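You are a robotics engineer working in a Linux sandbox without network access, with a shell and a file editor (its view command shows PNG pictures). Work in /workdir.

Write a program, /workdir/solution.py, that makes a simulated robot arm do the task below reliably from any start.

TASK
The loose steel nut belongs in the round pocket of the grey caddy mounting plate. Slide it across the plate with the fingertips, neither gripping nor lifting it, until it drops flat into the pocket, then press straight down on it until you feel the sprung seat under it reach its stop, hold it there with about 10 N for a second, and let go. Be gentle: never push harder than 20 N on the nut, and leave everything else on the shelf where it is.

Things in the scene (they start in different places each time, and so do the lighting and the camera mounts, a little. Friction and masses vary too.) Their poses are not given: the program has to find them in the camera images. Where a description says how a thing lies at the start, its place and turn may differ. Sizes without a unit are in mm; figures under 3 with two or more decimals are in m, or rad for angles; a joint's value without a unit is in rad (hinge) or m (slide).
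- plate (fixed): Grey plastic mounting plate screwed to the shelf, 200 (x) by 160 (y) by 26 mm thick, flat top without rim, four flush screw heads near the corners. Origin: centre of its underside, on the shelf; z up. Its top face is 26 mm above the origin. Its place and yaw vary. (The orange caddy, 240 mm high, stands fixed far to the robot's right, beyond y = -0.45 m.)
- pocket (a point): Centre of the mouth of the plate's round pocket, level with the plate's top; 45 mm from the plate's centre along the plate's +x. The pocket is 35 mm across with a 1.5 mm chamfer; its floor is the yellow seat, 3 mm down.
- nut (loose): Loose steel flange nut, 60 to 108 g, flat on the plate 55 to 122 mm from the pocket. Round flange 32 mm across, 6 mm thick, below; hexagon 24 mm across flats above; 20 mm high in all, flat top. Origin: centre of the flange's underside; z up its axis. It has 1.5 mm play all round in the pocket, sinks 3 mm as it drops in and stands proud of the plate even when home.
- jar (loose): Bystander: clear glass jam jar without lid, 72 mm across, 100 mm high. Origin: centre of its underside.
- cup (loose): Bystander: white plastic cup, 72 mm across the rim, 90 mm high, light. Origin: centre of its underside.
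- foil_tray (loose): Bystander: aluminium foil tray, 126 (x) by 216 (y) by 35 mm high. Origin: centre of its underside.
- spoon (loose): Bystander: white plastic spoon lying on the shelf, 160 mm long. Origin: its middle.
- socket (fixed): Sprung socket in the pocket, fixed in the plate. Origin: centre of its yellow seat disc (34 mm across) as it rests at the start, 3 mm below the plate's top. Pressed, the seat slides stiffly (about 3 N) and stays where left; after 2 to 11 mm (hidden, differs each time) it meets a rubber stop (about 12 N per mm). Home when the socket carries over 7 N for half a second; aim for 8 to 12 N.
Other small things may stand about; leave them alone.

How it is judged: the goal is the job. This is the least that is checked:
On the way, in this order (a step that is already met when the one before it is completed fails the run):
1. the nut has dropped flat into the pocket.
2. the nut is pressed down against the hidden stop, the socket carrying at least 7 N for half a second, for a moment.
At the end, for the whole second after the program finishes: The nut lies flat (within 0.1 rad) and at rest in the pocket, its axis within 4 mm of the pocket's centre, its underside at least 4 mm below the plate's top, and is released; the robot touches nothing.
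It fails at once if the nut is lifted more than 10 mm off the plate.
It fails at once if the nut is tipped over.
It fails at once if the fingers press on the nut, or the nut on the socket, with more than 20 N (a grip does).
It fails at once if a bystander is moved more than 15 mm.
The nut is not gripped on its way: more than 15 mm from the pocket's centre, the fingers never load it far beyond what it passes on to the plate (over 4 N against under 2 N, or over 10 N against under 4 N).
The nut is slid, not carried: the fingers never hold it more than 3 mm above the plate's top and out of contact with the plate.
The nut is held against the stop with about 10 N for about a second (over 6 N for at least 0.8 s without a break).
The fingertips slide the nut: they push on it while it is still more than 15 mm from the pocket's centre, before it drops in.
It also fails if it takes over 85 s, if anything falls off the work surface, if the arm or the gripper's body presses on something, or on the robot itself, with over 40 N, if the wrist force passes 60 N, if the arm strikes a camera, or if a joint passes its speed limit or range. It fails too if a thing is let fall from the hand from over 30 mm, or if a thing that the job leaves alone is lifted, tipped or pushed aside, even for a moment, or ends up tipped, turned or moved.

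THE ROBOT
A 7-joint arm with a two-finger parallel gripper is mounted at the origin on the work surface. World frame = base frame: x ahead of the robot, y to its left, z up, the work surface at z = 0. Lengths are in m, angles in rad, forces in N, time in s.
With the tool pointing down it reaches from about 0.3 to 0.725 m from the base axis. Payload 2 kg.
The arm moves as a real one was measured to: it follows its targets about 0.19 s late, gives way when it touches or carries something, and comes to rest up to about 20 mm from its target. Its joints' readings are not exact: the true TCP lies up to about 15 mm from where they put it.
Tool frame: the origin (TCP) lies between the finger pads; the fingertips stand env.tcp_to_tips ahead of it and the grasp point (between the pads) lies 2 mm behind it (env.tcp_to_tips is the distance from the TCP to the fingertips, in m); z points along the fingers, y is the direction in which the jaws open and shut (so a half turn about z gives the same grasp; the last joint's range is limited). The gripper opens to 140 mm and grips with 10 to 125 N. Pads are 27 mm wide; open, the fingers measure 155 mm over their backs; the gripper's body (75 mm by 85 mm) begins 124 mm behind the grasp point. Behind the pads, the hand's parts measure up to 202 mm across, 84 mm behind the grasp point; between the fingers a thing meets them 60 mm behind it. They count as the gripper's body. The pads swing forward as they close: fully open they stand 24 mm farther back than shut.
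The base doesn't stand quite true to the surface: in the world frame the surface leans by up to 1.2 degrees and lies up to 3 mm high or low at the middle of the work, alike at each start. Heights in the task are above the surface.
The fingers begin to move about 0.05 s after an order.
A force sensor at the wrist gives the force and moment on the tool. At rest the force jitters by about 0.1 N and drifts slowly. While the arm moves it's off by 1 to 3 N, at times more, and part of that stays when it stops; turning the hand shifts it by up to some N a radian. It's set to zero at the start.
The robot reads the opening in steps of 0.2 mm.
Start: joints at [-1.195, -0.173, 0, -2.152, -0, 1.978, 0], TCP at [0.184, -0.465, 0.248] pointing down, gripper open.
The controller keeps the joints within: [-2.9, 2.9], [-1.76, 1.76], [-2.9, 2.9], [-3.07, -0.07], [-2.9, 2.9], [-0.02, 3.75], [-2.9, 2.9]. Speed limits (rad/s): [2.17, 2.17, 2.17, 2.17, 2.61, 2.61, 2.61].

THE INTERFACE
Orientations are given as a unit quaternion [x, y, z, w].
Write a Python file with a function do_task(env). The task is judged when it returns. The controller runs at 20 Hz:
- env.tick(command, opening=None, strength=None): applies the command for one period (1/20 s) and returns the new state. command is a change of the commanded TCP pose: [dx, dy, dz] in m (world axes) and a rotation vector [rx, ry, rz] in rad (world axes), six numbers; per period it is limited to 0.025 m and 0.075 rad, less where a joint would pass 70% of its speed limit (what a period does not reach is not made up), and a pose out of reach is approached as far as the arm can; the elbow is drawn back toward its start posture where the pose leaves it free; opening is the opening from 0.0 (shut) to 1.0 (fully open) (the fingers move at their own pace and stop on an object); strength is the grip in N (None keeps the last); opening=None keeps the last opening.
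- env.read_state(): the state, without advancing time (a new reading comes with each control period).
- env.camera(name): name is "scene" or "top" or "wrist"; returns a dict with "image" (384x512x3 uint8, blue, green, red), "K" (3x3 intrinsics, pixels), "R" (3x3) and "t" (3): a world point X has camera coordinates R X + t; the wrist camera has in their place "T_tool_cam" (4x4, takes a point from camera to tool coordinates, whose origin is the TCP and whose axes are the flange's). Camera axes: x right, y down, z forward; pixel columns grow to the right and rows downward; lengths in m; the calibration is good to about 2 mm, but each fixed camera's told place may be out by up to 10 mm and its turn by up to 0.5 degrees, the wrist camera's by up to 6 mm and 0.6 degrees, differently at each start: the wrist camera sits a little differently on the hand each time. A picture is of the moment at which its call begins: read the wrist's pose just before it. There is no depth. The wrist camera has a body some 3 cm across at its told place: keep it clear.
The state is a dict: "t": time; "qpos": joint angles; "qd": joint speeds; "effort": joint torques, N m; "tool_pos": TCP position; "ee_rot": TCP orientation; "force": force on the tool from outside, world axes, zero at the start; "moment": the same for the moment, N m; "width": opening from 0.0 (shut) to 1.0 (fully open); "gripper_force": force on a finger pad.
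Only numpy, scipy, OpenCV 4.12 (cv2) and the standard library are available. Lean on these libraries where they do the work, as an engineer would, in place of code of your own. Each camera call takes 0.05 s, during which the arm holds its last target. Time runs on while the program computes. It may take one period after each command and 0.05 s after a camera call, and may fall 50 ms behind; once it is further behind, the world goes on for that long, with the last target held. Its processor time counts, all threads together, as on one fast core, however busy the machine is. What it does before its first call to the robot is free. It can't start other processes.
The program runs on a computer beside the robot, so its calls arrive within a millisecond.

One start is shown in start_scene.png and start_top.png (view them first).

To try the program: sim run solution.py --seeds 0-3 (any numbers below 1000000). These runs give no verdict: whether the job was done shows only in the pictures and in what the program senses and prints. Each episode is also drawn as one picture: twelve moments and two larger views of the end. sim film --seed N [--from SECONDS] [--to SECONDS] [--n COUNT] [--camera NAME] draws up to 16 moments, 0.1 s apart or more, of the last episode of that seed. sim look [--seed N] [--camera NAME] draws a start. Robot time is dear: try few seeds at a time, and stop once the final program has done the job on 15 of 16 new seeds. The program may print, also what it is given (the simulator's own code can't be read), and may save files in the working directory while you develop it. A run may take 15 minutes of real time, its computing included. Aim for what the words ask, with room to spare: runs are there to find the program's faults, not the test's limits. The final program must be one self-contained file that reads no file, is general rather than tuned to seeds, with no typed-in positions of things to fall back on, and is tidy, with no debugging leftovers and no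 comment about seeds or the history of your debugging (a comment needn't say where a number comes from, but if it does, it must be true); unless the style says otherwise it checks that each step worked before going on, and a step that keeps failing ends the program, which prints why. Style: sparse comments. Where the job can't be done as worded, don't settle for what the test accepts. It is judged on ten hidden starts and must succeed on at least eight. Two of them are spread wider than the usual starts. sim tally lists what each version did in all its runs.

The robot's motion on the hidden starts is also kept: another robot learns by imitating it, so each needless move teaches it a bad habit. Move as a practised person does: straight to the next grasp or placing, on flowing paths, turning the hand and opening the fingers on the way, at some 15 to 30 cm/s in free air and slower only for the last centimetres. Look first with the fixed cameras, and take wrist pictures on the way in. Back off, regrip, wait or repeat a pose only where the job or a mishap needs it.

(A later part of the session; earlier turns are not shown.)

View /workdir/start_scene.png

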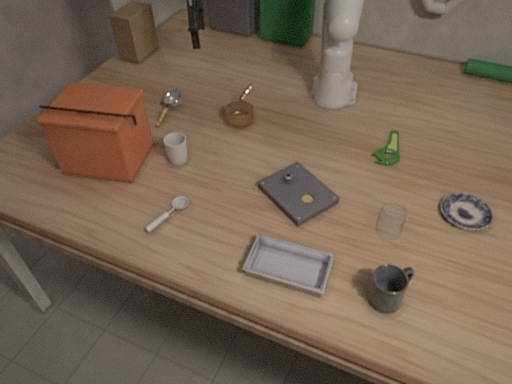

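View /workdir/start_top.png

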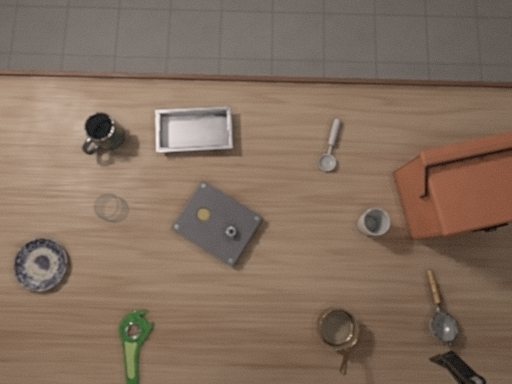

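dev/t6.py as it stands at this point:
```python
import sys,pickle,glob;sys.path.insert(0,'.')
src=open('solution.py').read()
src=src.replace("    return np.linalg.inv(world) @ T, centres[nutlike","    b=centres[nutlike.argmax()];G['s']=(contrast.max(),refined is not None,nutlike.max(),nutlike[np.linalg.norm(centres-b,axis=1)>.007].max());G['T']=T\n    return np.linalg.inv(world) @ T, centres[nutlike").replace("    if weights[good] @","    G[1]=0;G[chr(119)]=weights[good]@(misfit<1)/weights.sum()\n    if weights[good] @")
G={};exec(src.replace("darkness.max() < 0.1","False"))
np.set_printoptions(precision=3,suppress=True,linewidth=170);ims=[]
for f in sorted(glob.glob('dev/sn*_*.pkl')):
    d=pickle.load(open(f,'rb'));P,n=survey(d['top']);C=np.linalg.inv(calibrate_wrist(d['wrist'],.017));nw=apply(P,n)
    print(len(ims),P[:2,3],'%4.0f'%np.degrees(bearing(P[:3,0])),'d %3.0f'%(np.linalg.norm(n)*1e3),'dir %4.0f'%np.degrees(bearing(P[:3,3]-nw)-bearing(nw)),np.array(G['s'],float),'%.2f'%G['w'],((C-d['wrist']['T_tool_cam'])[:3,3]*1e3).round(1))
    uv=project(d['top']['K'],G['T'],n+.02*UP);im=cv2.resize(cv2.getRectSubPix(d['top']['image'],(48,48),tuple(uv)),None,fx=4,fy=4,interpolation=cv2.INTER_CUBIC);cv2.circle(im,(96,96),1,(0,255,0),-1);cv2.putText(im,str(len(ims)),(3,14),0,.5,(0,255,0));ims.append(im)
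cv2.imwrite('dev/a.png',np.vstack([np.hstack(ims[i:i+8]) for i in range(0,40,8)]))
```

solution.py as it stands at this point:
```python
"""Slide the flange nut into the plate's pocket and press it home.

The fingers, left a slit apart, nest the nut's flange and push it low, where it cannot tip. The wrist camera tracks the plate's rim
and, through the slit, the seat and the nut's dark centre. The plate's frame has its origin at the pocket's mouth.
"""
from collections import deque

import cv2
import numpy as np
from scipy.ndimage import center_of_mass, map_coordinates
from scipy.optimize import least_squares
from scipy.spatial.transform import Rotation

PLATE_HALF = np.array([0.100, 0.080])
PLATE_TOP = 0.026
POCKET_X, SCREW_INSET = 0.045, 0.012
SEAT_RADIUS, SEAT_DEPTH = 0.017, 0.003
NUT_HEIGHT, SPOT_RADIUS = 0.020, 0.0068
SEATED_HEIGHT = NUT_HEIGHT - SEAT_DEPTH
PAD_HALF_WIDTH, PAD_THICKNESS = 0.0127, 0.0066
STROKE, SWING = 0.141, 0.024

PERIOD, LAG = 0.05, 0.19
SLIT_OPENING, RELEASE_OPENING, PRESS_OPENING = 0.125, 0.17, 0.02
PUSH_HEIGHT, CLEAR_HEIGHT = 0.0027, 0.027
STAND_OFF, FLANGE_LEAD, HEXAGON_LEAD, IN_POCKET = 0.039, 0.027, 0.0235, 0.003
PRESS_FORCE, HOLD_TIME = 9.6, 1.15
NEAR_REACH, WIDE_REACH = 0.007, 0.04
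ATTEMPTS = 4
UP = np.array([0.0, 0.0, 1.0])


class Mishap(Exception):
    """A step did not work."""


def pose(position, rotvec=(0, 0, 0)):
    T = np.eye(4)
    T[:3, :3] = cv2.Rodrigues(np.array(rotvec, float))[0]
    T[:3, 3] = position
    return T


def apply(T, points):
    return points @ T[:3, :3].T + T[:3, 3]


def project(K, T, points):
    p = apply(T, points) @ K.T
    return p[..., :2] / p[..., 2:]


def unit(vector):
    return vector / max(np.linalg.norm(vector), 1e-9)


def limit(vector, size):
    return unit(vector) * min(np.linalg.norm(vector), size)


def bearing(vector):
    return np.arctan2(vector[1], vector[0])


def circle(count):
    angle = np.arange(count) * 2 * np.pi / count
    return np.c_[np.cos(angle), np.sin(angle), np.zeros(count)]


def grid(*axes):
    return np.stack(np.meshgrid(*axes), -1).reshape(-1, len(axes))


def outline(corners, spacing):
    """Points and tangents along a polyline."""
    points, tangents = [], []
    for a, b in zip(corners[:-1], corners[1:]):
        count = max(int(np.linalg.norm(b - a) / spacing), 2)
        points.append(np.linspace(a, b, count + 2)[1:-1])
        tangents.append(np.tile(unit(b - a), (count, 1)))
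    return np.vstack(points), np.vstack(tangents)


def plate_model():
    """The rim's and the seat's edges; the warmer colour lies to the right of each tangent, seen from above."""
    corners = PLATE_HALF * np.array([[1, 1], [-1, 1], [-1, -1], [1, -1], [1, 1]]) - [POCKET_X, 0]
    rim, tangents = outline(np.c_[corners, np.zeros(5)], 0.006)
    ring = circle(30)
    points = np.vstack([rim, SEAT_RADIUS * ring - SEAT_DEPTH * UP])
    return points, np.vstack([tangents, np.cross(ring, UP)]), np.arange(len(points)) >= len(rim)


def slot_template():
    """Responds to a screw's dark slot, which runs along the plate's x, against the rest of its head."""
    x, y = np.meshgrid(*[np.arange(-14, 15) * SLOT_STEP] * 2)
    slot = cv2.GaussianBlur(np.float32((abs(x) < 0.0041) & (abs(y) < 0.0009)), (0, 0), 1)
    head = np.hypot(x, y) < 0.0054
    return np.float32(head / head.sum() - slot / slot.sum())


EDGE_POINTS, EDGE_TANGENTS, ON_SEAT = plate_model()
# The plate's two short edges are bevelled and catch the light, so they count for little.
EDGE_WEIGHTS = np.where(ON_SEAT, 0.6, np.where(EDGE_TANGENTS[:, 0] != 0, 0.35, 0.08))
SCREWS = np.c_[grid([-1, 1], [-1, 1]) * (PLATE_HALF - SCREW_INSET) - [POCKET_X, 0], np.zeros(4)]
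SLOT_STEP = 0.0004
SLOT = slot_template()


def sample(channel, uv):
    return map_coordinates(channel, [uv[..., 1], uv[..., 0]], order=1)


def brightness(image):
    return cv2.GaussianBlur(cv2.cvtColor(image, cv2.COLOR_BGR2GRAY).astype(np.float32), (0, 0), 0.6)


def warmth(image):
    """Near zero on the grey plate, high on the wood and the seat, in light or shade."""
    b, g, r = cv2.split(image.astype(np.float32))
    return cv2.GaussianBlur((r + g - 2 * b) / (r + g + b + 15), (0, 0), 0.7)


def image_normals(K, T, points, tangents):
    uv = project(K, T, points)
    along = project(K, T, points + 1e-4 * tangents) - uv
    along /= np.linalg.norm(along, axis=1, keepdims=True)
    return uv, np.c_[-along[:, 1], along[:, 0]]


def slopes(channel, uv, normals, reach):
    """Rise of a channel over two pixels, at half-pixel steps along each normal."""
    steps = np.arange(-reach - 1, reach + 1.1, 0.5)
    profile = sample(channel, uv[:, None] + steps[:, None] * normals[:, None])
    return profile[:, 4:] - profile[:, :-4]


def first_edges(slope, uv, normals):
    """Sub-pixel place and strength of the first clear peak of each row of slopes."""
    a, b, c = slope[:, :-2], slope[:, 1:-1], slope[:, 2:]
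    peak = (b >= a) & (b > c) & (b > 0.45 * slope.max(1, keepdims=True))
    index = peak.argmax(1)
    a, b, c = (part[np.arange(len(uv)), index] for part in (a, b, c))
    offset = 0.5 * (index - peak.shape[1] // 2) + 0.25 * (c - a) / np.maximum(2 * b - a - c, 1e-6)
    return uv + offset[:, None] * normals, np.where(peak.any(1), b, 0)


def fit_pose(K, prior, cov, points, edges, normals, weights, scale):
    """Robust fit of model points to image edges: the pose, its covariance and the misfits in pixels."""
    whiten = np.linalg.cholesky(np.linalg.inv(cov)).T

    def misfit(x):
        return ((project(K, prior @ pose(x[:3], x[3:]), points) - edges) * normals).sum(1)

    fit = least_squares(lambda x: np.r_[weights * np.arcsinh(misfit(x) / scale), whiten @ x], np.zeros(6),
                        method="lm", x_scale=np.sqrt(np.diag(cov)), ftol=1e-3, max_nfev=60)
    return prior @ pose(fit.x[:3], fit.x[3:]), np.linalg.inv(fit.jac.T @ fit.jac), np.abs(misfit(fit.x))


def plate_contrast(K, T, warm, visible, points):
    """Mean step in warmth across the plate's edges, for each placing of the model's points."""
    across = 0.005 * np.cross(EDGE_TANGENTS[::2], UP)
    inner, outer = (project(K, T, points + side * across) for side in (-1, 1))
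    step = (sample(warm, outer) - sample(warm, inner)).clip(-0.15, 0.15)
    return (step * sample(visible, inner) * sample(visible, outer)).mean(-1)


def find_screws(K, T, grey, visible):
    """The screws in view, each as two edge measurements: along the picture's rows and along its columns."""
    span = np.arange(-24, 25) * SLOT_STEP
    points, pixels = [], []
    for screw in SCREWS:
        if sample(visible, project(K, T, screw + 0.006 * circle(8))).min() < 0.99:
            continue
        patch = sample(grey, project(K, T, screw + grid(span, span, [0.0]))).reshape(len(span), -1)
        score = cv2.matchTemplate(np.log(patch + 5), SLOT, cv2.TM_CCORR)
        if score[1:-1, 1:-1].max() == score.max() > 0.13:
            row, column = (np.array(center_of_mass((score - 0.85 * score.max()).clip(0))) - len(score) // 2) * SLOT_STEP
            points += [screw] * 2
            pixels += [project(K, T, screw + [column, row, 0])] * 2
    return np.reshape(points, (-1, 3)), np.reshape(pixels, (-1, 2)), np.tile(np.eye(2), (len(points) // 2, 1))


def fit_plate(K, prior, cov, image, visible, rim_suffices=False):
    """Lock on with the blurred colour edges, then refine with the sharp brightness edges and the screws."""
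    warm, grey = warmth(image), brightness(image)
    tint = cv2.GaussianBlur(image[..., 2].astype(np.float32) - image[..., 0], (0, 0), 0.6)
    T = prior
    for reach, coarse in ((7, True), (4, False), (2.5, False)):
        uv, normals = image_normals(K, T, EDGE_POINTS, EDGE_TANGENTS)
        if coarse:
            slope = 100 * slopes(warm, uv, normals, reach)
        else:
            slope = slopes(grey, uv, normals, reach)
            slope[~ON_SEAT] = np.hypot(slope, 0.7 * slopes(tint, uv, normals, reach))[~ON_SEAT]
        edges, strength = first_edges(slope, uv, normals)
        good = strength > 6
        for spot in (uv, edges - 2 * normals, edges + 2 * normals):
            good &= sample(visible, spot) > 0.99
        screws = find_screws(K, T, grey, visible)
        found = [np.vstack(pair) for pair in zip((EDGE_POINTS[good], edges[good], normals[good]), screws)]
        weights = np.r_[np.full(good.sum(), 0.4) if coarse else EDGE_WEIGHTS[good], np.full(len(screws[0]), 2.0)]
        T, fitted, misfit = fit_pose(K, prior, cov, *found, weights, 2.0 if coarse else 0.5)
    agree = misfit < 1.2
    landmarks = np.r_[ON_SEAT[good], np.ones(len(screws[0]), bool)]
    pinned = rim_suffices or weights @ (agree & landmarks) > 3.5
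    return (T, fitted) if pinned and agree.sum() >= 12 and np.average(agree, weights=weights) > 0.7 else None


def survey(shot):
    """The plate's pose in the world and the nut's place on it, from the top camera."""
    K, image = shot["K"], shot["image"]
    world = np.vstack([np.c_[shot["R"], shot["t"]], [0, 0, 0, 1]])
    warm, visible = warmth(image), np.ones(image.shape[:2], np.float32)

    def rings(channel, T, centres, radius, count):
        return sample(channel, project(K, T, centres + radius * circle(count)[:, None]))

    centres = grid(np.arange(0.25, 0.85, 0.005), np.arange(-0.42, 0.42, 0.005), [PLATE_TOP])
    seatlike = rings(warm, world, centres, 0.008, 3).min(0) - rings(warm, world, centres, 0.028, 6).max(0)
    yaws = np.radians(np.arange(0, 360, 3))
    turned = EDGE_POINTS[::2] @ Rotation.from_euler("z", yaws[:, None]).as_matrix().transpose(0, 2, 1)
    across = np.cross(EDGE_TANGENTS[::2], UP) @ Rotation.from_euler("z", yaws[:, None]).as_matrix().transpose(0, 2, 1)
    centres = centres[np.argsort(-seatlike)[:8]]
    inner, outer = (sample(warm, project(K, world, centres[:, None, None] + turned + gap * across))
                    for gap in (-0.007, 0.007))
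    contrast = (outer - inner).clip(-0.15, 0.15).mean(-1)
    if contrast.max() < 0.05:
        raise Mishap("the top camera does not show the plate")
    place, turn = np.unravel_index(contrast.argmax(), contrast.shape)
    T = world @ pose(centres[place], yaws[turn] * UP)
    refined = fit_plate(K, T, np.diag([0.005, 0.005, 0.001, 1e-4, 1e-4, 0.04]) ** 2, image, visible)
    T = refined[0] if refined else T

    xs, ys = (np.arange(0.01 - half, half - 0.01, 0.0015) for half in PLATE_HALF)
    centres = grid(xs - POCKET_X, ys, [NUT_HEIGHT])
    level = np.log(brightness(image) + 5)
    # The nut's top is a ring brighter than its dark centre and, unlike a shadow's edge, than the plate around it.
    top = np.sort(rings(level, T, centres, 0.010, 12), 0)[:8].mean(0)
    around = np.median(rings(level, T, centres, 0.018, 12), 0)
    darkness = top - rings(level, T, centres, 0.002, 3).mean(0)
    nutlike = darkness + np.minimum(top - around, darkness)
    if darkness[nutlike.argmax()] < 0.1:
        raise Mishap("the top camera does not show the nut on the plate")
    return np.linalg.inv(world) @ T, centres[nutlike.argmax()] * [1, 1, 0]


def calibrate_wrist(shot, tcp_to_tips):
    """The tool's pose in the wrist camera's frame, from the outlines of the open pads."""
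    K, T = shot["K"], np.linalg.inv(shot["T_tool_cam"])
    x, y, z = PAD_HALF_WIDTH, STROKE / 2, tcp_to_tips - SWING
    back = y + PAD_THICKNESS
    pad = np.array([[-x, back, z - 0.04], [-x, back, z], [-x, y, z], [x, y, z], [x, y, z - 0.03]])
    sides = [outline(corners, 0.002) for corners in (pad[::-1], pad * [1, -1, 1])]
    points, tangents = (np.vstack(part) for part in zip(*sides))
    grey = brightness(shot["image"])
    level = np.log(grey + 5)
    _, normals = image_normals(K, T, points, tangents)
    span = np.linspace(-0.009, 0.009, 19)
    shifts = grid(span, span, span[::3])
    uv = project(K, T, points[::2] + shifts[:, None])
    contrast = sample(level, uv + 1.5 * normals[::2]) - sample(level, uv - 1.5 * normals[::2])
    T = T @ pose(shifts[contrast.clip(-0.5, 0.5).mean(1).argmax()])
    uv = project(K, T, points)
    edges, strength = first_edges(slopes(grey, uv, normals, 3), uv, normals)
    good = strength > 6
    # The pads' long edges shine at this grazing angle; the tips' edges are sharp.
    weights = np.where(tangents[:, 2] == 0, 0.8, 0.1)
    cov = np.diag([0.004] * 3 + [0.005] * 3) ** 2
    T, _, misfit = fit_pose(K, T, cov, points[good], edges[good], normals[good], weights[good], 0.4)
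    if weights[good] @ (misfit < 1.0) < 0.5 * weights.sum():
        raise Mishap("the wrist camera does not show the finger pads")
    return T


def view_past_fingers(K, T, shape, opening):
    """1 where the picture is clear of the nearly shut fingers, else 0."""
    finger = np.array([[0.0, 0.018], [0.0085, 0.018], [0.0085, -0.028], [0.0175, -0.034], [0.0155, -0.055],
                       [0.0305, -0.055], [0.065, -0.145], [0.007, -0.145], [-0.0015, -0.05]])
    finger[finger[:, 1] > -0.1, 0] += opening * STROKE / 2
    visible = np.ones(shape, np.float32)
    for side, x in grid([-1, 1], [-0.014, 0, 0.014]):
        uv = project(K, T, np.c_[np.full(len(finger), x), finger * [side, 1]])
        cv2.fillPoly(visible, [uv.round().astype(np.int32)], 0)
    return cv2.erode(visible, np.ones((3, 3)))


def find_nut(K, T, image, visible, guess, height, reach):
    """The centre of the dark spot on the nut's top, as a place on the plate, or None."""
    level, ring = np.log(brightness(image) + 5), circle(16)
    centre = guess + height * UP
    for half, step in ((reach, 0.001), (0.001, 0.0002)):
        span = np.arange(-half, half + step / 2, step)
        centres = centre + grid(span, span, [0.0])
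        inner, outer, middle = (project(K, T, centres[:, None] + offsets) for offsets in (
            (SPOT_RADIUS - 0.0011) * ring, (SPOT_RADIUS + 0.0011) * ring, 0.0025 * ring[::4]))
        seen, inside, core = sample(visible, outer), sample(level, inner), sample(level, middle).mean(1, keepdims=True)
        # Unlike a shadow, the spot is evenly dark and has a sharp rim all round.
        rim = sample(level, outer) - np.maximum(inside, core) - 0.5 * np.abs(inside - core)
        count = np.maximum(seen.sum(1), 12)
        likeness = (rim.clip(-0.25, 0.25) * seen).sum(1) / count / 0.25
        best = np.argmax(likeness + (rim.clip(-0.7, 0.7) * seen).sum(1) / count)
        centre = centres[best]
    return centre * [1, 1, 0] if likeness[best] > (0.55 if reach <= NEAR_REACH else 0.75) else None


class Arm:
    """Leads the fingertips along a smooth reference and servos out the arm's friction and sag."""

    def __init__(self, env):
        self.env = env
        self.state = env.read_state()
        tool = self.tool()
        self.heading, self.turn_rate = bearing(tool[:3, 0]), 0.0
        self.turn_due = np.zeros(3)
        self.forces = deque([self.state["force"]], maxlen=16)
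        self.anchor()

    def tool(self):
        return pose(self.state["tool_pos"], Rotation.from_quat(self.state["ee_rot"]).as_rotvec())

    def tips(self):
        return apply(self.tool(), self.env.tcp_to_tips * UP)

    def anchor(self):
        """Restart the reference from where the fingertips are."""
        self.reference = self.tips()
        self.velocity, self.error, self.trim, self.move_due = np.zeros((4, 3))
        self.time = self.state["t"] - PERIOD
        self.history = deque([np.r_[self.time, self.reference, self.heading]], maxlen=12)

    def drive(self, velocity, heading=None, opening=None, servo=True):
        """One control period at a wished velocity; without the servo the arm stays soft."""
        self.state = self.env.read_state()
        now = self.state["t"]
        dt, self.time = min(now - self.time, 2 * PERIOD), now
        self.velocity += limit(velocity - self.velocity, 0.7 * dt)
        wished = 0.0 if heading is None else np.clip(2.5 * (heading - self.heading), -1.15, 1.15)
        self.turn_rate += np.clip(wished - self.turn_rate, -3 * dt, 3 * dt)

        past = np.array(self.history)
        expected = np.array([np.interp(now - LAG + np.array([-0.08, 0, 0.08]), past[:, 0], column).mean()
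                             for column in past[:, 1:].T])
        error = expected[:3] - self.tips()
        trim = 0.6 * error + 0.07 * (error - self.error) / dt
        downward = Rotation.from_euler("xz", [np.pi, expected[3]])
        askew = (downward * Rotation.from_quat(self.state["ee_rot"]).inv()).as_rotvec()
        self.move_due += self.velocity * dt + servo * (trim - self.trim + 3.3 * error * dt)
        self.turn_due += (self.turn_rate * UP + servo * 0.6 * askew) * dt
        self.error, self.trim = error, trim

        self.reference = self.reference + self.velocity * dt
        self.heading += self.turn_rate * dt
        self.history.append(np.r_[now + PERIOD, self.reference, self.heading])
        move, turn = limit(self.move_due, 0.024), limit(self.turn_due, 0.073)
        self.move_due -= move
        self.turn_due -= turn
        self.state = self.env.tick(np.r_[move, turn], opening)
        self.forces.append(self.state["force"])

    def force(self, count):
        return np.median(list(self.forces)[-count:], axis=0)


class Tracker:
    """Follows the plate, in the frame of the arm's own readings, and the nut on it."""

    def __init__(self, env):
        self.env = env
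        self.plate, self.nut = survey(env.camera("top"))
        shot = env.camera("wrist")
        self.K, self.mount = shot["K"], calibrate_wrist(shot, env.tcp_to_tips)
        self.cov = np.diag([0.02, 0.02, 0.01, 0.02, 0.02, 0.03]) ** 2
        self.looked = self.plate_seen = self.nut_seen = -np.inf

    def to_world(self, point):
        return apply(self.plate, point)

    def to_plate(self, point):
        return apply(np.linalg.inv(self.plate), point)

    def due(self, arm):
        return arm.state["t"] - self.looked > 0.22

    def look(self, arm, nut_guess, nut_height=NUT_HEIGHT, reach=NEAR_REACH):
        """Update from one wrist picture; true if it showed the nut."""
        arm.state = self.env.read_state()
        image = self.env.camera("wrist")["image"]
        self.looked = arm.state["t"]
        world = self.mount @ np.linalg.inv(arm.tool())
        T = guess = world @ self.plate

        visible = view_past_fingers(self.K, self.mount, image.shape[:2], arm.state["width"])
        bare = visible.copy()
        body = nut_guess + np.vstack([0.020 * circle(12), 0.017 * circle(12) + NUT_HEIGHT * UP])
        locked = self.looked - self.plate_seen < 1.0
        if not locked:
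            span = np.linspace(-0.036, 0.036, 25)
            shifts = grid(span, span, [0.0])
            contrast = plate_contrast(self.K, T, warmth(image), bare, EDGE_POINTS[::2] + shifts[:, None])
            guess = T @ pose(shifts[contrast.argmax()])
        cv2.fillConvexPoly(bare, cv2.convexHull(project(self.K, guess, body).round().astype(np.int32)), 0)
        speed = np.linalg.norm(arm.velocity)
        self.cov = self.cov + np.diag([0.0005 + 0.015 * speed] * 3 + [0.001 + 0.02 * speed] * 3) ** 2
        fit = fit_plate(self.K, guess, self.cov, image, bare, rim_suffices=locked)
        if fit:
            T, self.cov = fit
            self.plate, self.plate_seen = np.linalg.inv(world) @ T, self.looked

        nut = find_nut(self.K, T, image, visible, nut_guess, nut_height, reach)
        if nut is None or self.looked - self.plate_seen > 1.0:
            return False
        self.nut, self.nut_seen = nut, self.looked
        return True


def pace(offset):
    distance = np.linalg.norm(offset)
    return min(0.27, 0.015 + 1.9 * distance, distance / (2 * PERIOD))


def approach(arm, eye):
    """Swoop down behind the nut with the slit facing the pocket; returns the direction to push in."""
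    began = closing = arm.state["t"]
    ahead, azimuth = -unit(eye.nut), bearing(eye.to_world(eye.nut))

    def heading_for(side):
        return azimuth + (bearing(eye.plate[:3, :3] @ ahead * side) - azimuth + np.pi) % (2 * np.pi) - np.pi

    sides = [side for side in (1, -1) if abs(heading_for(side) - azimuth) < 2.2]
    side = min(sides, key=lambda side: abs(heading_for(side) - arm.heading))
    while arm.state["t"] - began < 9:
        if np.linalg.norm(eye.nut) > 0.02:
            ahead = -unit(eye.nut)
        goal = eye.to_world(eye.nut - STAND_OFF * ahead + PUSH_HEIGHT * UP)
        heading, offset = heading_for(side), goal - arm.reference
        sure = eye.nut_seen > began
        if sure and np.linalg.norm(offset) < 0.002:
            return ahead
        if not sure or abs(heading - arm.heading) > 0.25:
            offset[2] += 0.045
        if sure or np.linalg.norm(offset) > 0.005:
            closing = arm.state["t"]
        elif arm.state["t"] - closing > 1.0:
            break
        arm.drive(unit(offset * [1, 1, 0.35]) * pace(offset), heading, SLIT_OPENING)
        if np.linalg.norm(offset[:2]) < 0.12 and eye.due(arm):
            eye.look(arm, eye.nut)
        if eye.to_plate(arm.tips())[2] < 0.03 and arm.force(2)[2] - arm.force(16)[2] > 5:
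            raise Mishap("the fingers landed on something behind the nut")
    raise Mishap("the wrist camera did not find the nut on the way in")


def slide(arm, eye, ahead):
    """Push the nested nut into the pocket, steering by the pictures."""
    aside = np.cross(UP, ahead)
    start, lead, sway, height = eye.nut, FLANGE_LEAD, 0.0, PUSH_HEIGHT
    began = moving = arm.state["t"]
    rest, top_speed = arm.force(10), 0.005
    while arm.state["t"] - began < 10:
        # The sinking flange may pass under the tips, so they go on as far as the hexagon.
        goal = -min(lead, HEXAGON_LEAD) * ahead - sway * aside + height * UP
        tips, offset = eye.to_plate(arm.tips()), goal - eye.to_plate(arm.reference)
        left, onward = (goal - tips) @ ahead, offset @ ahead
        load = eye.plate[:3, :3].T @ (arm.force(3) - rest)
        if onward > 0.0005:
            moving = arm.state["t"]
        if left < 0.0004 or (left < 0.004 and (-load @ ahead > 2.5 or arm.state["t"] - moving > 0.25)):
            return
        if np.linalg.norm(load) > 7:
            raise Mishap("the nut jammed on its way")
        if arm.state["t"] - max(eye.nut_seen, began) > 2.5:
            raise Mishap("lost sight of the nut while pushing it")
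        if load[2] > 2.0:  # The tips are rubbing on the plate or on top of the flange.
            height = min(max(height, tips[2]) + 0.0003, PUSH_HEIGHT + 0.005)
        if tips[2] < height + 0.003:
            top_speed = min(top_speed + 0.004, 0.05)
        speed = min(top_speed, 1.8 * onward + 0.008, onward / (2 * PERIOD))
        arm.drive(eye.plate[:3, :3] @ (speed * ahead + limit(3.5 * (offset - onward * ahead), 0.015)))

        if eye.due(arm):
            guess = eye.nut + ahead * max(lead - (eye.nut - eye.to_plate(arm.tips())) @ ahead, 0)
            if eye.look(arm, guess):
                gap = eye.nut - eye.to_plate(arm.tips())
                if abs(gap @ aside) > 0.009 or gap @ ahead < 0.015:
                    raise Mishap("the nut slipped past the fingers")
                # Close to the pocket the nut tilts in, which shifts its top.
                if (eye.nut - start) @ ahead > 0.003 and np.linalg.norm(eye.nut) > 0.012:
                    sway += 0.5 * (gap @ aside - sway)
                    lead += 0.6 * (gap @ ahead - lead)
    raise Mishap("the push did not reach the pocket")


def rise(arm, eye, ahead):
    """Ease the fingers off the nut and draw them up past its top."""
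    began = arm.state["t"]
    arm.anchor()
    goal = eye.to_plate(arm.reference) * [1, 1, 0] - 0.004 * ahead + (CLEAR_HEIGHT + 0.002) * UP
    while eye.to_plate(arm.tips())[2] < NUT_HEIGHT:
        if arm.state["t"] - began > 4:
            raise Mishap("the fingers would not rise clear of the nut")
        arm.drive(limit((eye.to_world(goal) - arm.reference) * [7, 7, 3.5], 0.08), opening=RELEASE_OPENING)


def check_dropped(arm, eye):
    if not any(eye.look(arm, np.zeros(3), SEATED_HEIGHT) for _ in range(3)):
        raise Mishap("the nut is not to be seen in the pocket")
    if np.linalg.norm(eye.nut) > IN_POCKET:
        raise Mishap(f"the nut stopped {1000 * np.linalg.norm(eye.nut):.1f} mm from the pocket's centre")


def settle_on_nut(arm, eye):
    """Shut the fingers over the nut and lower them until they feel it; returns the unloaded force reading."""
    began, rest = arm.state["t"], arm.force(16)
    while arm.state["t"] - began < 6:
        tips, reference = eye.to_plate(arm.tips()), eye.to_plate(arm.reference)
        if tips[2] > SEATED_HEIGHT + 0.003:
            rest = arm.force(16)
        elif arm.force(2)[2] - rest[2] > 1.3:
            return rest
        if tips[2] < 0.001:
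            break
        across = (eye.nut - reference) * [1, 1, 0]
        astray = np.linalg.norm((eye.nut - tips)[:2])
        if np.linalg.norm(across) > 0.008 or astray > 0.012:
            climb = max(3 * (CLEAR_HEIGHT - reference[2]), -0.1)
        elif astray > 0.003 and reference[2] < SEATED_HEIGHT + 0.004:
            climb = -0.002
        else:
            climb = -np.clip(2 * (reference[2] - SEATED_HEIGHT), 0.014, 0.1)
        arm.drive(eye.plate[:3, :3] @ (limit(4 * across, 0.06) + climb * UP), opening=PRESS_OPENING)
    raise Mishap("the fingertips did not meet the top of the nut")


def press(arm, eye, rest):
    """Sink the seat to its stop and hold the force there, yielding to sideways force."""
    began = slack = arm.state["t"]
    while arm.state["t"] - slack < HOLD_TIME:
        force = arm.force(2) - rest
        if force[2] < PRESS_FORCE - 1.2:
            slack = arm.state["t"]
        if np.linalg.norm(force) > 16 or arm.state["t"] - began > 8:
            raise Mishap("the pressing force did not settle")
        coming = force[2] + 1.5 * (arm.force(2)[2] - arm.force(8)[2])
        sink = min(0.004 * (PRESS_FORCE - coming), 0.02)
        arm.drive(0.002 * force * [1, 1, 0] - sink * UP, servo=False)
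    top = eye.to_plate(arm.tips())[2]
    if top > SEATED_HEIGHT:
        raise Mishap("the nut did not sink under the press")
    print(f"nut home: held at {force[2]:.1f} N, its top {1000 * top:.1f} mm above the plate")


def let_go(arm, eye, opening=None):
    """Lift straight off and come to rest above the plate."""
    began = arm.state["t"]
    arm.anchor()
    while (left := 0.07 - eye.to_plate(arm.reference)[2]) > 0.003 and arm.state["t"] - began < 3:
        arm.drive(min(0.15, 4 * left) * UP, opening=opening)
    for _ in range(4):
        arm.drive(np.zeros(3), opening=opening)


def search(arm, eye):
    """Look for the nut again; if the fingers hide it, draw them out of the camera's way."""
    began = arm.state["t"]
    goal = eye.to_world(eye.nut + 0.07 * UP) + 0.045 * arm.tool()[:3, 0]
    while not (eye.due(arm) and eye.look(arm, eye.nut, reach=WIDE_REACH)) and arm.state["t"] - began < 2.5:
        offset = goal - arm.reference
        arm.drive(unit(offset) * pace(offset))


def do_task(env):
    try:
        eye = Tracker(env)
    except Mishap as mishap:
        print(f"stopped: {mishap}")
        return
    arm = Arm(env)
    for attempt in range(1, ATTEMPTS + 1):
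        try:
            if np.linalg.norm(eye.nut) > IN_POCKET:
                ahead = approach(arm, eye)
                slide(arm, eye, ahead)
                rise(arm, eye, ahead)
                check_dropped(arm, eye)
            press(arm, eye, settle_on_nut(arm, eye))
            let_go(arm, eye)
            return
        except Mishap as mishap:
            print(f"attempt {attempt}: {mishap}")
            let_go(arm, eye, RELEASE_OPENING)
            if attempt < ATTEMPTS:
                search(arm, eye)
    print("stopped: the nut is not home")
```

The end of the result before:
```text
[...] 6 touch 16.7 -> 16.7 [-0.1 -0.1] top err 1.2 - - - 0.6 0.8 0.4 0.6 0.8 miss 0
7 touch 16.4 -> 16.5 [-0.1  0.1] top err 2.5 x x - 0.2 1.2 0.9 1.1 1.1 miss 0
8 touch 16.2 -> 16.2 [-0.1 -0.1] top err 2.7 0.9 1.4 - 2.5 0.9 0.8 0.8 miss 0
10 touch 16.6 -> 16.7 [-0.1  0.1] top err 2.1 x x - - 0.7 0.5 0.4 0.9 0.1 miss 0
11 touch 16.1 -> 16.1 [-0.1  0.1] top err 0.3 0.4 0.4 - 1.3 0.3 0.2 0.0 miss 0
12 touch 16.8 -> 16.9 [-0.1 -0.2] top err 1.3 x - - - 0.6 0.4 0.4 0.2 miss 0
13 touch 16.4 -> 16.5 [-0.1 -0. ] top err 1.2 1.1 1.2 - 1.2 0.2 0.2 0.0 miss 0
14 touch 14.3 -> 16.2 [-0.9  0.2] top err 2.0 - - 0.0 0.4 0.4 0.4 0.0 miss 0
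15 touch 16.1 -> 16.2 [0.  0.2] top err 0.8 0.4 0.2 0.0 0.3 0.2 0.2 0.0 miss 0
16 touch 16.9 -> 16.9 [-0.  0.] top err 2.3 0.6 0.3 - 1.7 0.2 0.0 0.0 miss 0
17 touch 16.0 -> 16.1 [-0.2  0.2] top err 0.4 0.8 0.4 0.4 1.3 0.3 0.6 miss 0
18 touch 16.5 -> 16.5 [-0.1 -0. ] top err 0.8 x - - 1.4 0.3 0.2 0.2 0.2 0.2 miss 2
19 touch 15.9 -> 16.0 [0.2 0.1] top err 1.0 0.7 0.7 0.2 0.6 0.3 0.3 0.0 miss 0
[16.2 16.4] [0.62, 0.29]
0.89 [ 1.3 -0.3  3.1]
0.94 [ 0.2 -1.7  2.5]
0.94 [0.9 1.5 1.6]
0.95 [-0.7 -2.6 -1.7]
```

```bash
cd /workdir; cat > dev/p8.py <<'E'
exec(open('dev/ed.py').read())
between("def plate_contrast","def find_screws",'''def plate_contrast(K, T, warm, visible, points, tangents, gap):
    """Mean step in warmth across the plate's edges, for each placing of the model's points."""
    inner, outer = (project(K, T, points + side * gap * np.cross(tangents, UP)) for side in (-1, 1))
    step = (sample(warm, outer) - sample(warm, inner)).clip(-0.15, 0.15)
    return (step * sample(visible, inner) * sample(visible, outer)).mean(-1)


''')
between("    turned = EDGE_POINTS[::2] @","    if contrast.max() < 0.05",'''    turns = Rotation.from_euler("z", yaws[:, None]).as_matrix().transpose(0, 2, 1)
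    centres = centres[np.argsort(-seatlike)[:8]]
    placings = centres[:, None, None] + EDGE_POINTS[::2] @ turns
    contrast = plate_contrast(K, world, warm, visible, placings, EDGE_TANGENTS[::2] @ turns, 0.007)
''')
between("        bare = visible.copy()","        speed = np.linalg.norm(arm.velocity)",'''        locked = self.looked - self.plate_seen < 1.0
        if not locked:
            span = np.linspace(-0.036, 0.036, 25)
            shifts = grid(span, span, [0.0])
            placings = EDGE_POINTS[::2] + shifts[:, None]
            contrast = plate_contrast(self.K, T, warmth(image), visible, placings, EDGE_TANGENTS[::2], 0.005)
            guess = T @ pose(shifts[contrast.argmax()])
        bare = visible.copy()
        body = nut_guess + np.vstack([0.020 * circle(12), 0.017 * circle(12) + NUT_HEIGHT * UP])
        cv2.fillConvexPoly(bare, cv2.convexHull(project(self.K, guess, body).round().astype(np.int32)), 0)
''')
rep("""            row, column = (np.array(center_of_mass((score - 0.85 * score.max()).clip(0))) - len(score) // 2) * SLOT_STEP
""","""            peak = center_of_mass((score - 0.85 * score.max()).clip(0))
            row, column = (np.array(peak) - len(score) // 2) * SLOT_STEP
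""")
rep('''"""Slide the flange nut into the plate's pocket and press it home.

The fingers, left a slit apart, nest the nut's flange and push it low, where it cannot tip. The wrist camera tracks the plate's rim
and, through the slit, the seat and the nut's dark centre. The plate's frame has its origin at the pocket's mouth.
"""''','''"""Slide the flange nut into the plate's pocket and press it home.

The fingers, left a slit apart, nest the nut's round flange and push it low down. The wrist camera tracks the
plate's screws and rim and, through the slit, the seat and the nut's dark centre. The plate's frame has its
origin at the pocket's mouth.
"""''')
rep("PAD_HALF_WIDTH, PAD_THICKNESS = 0.0127, 0.0066\nSTROKE, SWING = 0.141, 0.024","PAD_HALF_WIDTH, PAD_THICKNESS, STROKE = 0.0127, 0.0066, 0.141  # As the wrist camera sees them.\nSWING = 0.024")
rep("STAND_OFF, FLANGE_LEAD, HEXAGON_LEAD, IN_POCKET = 0.039, 0.027, 0.0235, 0.003","STAND_OFF, FLANGE_LEAD, HEXAGON_LEAD = 0.039, 0.027, 0.0235  # From the fingertips' centre to the nut's.\nIN_POCKET = 0.003")
open('solution.py','w').write(s)
E
python3 dev/p8.py; awk 'length>120{print FILENAME": "FNR}' solution.py; python3 dev/t6.py | cut -c1-70 | sed -n '21,24p'; sed -n '/^class Arm/,$p' solution.py
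cat solution.py dev/wrap.py - > dev/runA.py <<'E'
_slide=slide
def slide(arm,eye,ahead):
    if 'done' in _L: return _slide(arm,eye,ahead)
    _L['done']=1;tp=eye.to_plate;d=0.009*np.cross(UP,ahead);look=eye.look
    eye.to_plate=lambda p:tp(p)+d*min(1,(arm.state['t']-t0)/1.2)*(np.linalg.norm(p-arm.reference)<1e-9);t0=arm.state['t']
    try: _slide(arm,eye,ahead)
    finally: eye.to_plate=tp
E
cat solution.py dev/wrap.py - > dev/runB.py <<'E'
_survey=survey
def survey(s):
    P,n=_survey(s);return P,n+[0.008,0.022,0]
E
sim run dev/runA.py --seeds 3 | grep -v drawn; sim run dev/runB.py --seeds 4| grep -v drawn; python3 dev/summ.py 20 21
```

View /workdir/dev/a.png

```text
20 [0.522 0.107]  -39 d  81 dir  -53 [0.135 1.    0.519 0.212] 1.00 [ 
21 [0.534 0.109]   57 d  86 dir   76 [0.125 1.    0.779 0.159] 0.95 [-
22 [0.544 0.013]   -5 d  23 dir -155 [0.126 1.    0.786 0.283] 0.89 [ 
23 [0.635 0.025]    1 d 101 dir  -24 [0.129 1.    0.635 0.199] 1.00 [1
class Arm:
    """Leads the fingertips along a smooth reference and servos out the arm's friction and sag."""

    def __init__(self, env):
        self.env = env
        self.state = env.read_state()
        tool = self.tool()
        self.heading, self.turn_rate = bearing(tool[:3, 0]), 0.0
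        self.turn_due = np.zeros(3)
        self.forces = deque([self.state["force"]], maxlen=16)
        self.anchor()

    def tool(self):
        return pose(self.state["tool_pos"], Rotation.from_quat(self.state["ee_rot"]).as_rotvec())

    def tips(self):
        return apply(self.tool(), self.env.tcp_to_tips * UP)

    def anchor(self):
        """Restart the reference from where the fingertips are."""
        self.reference = self.tips()
        self.velocity, self.error, self.trim, self.move_due = np.zeros((4, 3))
        self.time = self.state["t"] - PERIOD
        self.history = deque([np.r_[self.time, self.reference, self.heading]], maxlen=12)

    def drive(self, velocity, heading=None, opening=None, servo=True):
        """One control period at a wished velocity; without the servo the arm stays soft."""
        self.state = self.env.read_state()
        now = self.state["t"]
        dt, self.time = min(now - self.time, 2 * PERIOD), now
        self.velocity += limit(velocity - self.velocity, 0.7 * dt)
        wished = 0.0 if heading is None else np.clip(2.5 * (heading - self.heading), -1.15, 1.15)
        self.turn_rate += np.clip(wished - self.turn_rate, -3 * dt, 3 * dt)

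        past = np.array(self.history)
        expected = np.array([np.interp(now - LAG + np.array([-0.08, 0, 0.08]), past[:, 0], column).mean()
                             for column in past[:, 1:].T])
        error = expected[:3] - self.tips()
        trim = 0.6 * error + 0.07 * (error - self.error) / dt
        downward = Rotation.from_euler("xz", [np.pi, expected[3]])
        askew = (downward * Rotation.from_quat(self.state["ee_rot"]).inv()).as_rotvec()
        self.move_due += self.velocity * dt + servo * (trim - self.trim + 3.3 * error * dt)
        self.turn_due += (self.turn_rate * UP + servo * 0.6 * askew) * dt
        self.error, self.trim = error, trim

        self.reference = self.reference + self.velocity * dt
        self.heading += self.turn_rate * dt
        self.history.append(np.r_[now + PERIOD, self.reference, self.heading])
        move, turn = limit(self.move_due, 0.024), limit(self.turn_due, 0.073)
        self.move_due -= move
        self.turn_due -= turn
        self.state = self.env.tick(np.r_[move, turn], opening)
        self.forces.append(self.state["force"])

    def force(self, count):
        return np.median(list(self.forces)[-count:], axis=0)


class Tracker:
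    """Follows the plate, in the frame of the arm's own readings, and the nut on it."""

    def __init__(self, env):
        self.env = env
        self.plate, self.nut = survey(env.camera("top"))
        shot = env.camera("wrist")
        self.K, self.mount = shot["K"], calibrate_wrist(shot, env.tcp_to_tips)
        self.cov = np.diag([0.02, 0.02, 0.01, 0.02, 0.02, 0.03]) ** 2
        self.looked = self.plate_seen = self.nut_seen = -np.inf

    def to_world(self, point):
        return apply(self.plate, point)

    def to_plate(self, point):
        return apply(np.linalg.inv(self.plate), point)

    def due(self, arm):
        return arm.state["t"] - self.looked > 0.22

    def look(self, arm, nut_guess, nut_height=NUT_HEIGHT, reach=NEAR_REACH):
        """Update from one wrist picture; true if it showed the nut."""
        arm.state = self.env.read_state()
        image = self.env.camera("wrist")["image"]
        self.looked = arm.state["t"]
        world = self.mount @ np.linalg.inv(arm.tool())
        T = guess = world @ self.plate

        visible = view_past_fingers(self.K, self.mount, image.shape[:2], arm.state["width"])
        locked = self.looked - self.plate_seen < 1.0
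        if not locked:
            span = np.linspace(-0.036, 0.036, 25)
            shifts = grid(span, span, [0.0])
            placings = EDGE_POINTS[::2] + shifts[:, None]
            contrast = plate_contrast(self.K, T, warmth(image), visible, placings, EDGE_TANGENTS[::2], 0.005)
            guess = T @ pose(shifts[contrast.argmax()])
        bare = visible.copy()
        body = nut_guess + np.vstack([0.020 * circle(12), 0.017 * circle(12) + NUT_HEIGHT * UP])
        cv2.fillConvexPoly(bare, cv2.convexHull(project(self.K, guess, body).round().astype(np.int32)), 0)
        speed = np.linalg.norm(arm.velocity)
        self.cov = self.cov + np.diag([0.0005 + 0.015 * speed] * 3 + [0.001 + 0.02 * speed] * 3) ** 2
        fit = fit_plate(self.K, guess, self.cov, image, bare, rim_suffices=locked)
        if fit:
            T, self.cov = fit
            self.plate, self.plate_seen = np.linalg.inv(world) @ T, self.looked

        nut = find_nut(self.K, T, image, visible, nut_guess, nut_height, reach)
        if nut is None or self.looked - self.plate_seen > 1.0:
            return False
        self.nut, self.nut_seen = nut, self.looked
        return True


def pace(offset):
    distance = np.linalg.norm(offset)
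    return min(0.27, 0.015 + 1.9 * distance, distance / (2 * PERIOD))


def approach(arm, eye):
    """Swoop down behind the nut with the slit facing the pocket; returns the direction to push in."""
    began = closing = arm.state["t"]
    ahead, azimuth = -unit(eye.nut), bearing(eye.to_world(eye.nut))

    def heading_for(side):
        return azimuth + (bearing(eye.plate[:3, :3] @ ahead * side) - azimuth + np.pi) % (2 * np.pi) - np.pi

    sides = [side for side in (1, -1) if abs(heading_for(side) - azimuth) < 2.2]
    side = min(sides, key=lambda side: abs(heading_for(side) - arm.heading))
    while arm.state["t"] - began < 9:
        if np.linalg.norm(eye.nut) > 0.02:
            ahead = -unit(eye.nut)
        goal = eye.to_world(eye.nut - STAND_OFF * ahead + PUSH_HEIGHT * UP)
        heading, offset = heading_for(side), goal - arm.reference
        sure = eye.nut_seen > began
        if sure and np.linalg.norm(offset) < 0.002:
            return ahead
        if not sure or abs(heading - arm.heading) > 0.25:
            offset[2] += 0.045
        if sure or np.linalg.norm(offset) > 0.005:
            closing = arm.state["t"]
        elif arm.state["t"] - closing > 1.0:
            break
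        arm.drive(unit(offset * [1, 1, 0.35]) * pace(offset), heading, SLIT_OPENING)
        if np.linalg.norm(offset[:2]) < 0.12 and eye.due(arm):
            eye.look(arm, eye.nut)
        if eye.to_plate(arm.tips())[2] < 0.03 and arm.force(2)[2] - arm.force(16)[2] > 5:
            raise Mishap("the fingers landed on something behind the nut")
    raise Mishap("the wrist camera did not find the nut on the way in")


def slide(arm, eye, ahead):
    """Push the nested nut into the pocket, steering by the pictures."""
    aside = np.cross(UP, ahead)
    start, lead, sway, height = eye.nut, FLANGE_LEAD, 0.0, PUSH_HEIGHT
    began = moving = arm.state["t"]
    rest, top_speed = arm.force(10), 0.005
    while arm.state["t"] - began < 10:
        # The sinking flange may pass under the tips, so they go on as far as the hexagon.
        goal = -min(lead, HEXAGON_LEAD) * ahead - sway * aside + height * UP
        tips, offset = eye.to_plate(arm.tips()), goal - eye.to_plate(arm.reference)
        left, onward = (goal - tips) @ ahead, offset @ ahead
        load = eye.plate[:3, :3].T @ (arm.force(3) - rest)
        if onward > 0.0005:
            moving = arm.state["t"]
        if left < 0.0004 or (left < 0.004 and (-load @ ahead > 2.5 or arm.state["t"] - moving > 0.25)):
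            return
        if np.linalg.norm(load) > 7:
            raise Mishap("the nut jammed on its way")
        if arm.state["t"] - max(eye.nut_seen, began) > 2.5:
            raise Mishap("lost sight of the nut while pushing it")
        if load[2] > 2.0:  # The tips are rubbing on the plate or on top of the flange.
            height = min(max(height, tips[2]) + 0.0003, PUSH_HEIGHT + 0.005)
        if tips[2] < height + 0.003:
            top_speed = min(top_speed + 0.004, 0.05)
        speed = min(top_speed, 1.8 * onward + 0.008, onward / (2 * PERIOD))
        arm.drive(eye.plate[:3, :3] @ (speed * ahead + limit(3.5 * (offset - onward * ahead), 0.015)))

        if eye.due(arm):
            guess = eye.nut + ahead * max(lead - (eye.nut - eye.to_plate(arm.tips())) @ ahead, 0)
            if eye.look(arm, guess):
                gap = eye.nut - eye.to_plate(arm.tips())
                if abs(gap @ aside) > 0.009 or gap @ ahead < 0.015:
                    raise Mishap("the nut slipped past the fingers")
                # Close to the pocket the nut tilts in, which shifts its top.
                if (eye.nut - start) @ ahead > 0.003 and np.linalg.norm(eye.nut) > 0.012:
                    sway += 0.5 * (gap @ aside - sway)
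                    lead += 0.6 * (gap @ ahead - lead)
    raise Mishap("the push did not reach the pocket")


def rise(arm, eye, ahead):
    """Ease the fingers off the nut and draw them up past its top."""
    began = arm.state["t"]
    arm.anchor()
    goal = eye.to_plate(arm.reference) * [1, 1, 0] - 0.004 * ahead + (CLEAR_HEIGHT + 0.002) * UP
    while eye.to_plate(arm.tips())[2] < NUT_HEIGHT:
        if arm.state["t"] - began > 4:
            raise Mishap("the fingers would not rise clear of the nut")
        arm.drive(limit((eye.to_world(goal) - arm.reference) * [7, 7, 3.5], 0.08), opening=RELEASE_OPENING)


def check_dropped(arm, eye):
    if not any(eye.look(arm, np.zeros(3), SEATED_HEIGHT) for _ in range(3)):
        raise Mishap("the nut is not to be seen in the pocket")
    if np.linalg.norm(eye.nut) > IN_POCKET:
        raise Mishap(f"the nut stopped {1000 * np.linalg.norm(eye.nut):.1f} mm from the pocket's centre")


def settle_on_nut(arm, eye):
    """Shut the fingers over the nut and lower them until they feel it; returns the unloaded force reading."""
    began, rest = arm.state["t"], arm.force(16)
    while arm.state["t"] - began < 6:
        tips, reference = eye.to_plate(arm.tips()), eye.to_plate(arm.reference)
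        if tips[2] > SEATED_HEIGHT + 0.003:
            rest = arm.force(16)
        elif arm.force(2)[2] - rest[2] > 1.3:
            return rest
        if tips[2] < 0.001:
            break
        across = (eye.nut - reference) * [1, 1, 0]
        astray = np.linalg.norm((eye.nut - tips)[:2])
        if np.linalg.norm(across) > 0.008 or astray > 0.012:
            climb = max(3 * (CLEAR_HEIGHT - reference[2]), -0.1)
        elif astray > 0.003 and reference[2] < SEATED_HEIGHT + 0.004:
            climb = -0.002
        else:
            climb = -np.clip(2 * (reference[2] - SEATED_HEIGHT), 0.014, 0.1)
        arm.drive(eye.plate[:3, :3] @ (limit(4 * across, 0.06) + climb * UP), opening=PRESS_OPENING)
    raise Mishap("the fingertips did not meet the top of the nut")


def press(arm, eye, rest):
    """Sink the seat to its stop and hold the force there, yielding to sideways force."""
    began = slack = arm.state["t"]
    while arm.state["t"] - slack < HOLD_TIME:
        force = arm.force(2) - rest
        if force[2] < PRESS_FORCE - 1.2:
            slack = arm.state["t"]
        if np.linalg.norm(force) > 16 or arm.state["t"] - began > 8:
            raise Mishap("the pressing force did not settle")
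        coming = force[2] + 1.5 * (arm.force(2)[2] - arm.force(8)[2])
        sink = min(0.004 * (PRESS_FORCE - coming), 0.02)
        arm.drive(0.002 * force * [1, 1, 0] - sink * UP, servo=False)
    top = eye.to_plate(arm.tips())[2]
    if top > SEATED_HEIGHT:
        raise Mishap("the nut did not sink under the press")
    print(f"nut home: held at {force[2]:.1f} N, its top {1000 * top:.1f} mm above the plate")


def let_go(arm, eye, opening=None):
    """Lift straight off and come to rest above the plate."""
    began = arm.state["t"]
    arm.anchor()
    while (left := 0.07 - eye.to_plate(arm.reference)[2]) > 0.003 and arm.state["t"] - began < 3:
        arm.drive(min(0.15, 4 * left) * UP, opening=opening)
    for _ in range(4):
        arm.drive(np.zeros(3), opening=opening)


def search(arm, eye):
    """Look for the nut again; if the fingers hide it, draw them out of the camera's way."""
    began = arm.state["t"]
    goal = eye.to_world(eye.nut + 0.07 * UP) + 0.045 * arm.tool()[:3, 0]
    while not (eye.due(arm) and eye.look(arm, eye.nut, reach=WIDE_REACH)) and arm.state["t"] - began < 2.5:
        offset = goal - arm.reference
        arm.drive(unit(offset) * pace(offset))


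def do_task(env):
    try:
        eye = Tracker(env)
    except Mishap as mishap:
        print(f"stopped: {mishap}")
        return
    arm = Arm(env)
    for attempt in range(1, ATTEMPTS + 1):
        try:
            if np.linalg.norm(eye.nut) > IN_POCKET:
                ahead = approach(arm, eye)
                slide(arm, eye, ahead)
                rise(arm, eye, ahead)
                check_dropped(arm, eye)
            press(arm, eye, settle_on_nut(arm, eye))
            let_go(arm, eye)
            return
        except Mishap as mishap:
            print(f"attempt {attempt}: {mishap}")
            let_go(arm, eye, RELEASE_OPENING)
            if attempt < ATTEMPTS:
                search(arm, eye)
    print("stopped: the nut is not home")
seed 3: ran (19.2 s)
  peaks (forces smoothed over 0.04 s; joint_speed as a share of its limit): {'wrist_N': 9.28, 'joint_speed': 0.47}
  printed:
    attempt 1: the nut stopped 5.4 mm from the pocket's centre
    nut home: held at 9.2 N, its top 7.0 mm above the plate
    [('approach', 0.1), ('slide', 3.8), ('rise', 6.6), ('check_dropped', 7.2), ('let_go', 7.2), ('approach', 8.2), ('slide', 10.2), ('rise', 11.6), ('check_dropped', 12.2), ('settle_on_nut', 12.2), ('press', 14.0), ('let_go', 16.9)]
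    rec 20
1 run
seed 4: ran (17.1 s)
  peaks (forces smoothed over 0.04 s; joint_speed as a share of its limit): {'wrist_N': 9.32, 'joint_speed': 0.25}
  printed:
    attempt 1: the wrist camera did not find the nut on the way in
    nut home: held at 9.3 N, its top 7.5 mm above the plate
    [('approach', 0.1), ('let_go', 4.2), ('approach', 5.5), ('slide', 7.0), ('rise', 9.7), ('check_dropped', 10.2), ('settle_on_nut', 10.2), ('press', 11.8), ('let_go', 14.8)]
    rec 21
1 run
20 d 72 z[2.0 7.5] Fxy 1.6 Fz 0.7 lat@12 -10.2 blind 0.25/0.25 nut(-1.2  0.9) touch z 16.0 off 0.5 end z 7.0 Fmax 9.0 Fside 1.5 t>7N 1.45 t8-12 1.15 T 17.9
21 d 64 z[2.3 3.9] Fxy 1.7 Fz 0.8 lat@12 -0.3 blind 0.25/0.25 nut( 1.3 -0.0) touch z 17.0 off 0.5 end z 7.5 Fmax 9.3 Fside 1.4 t>7N 1.75 t8-12 1.35 T 15.8
```

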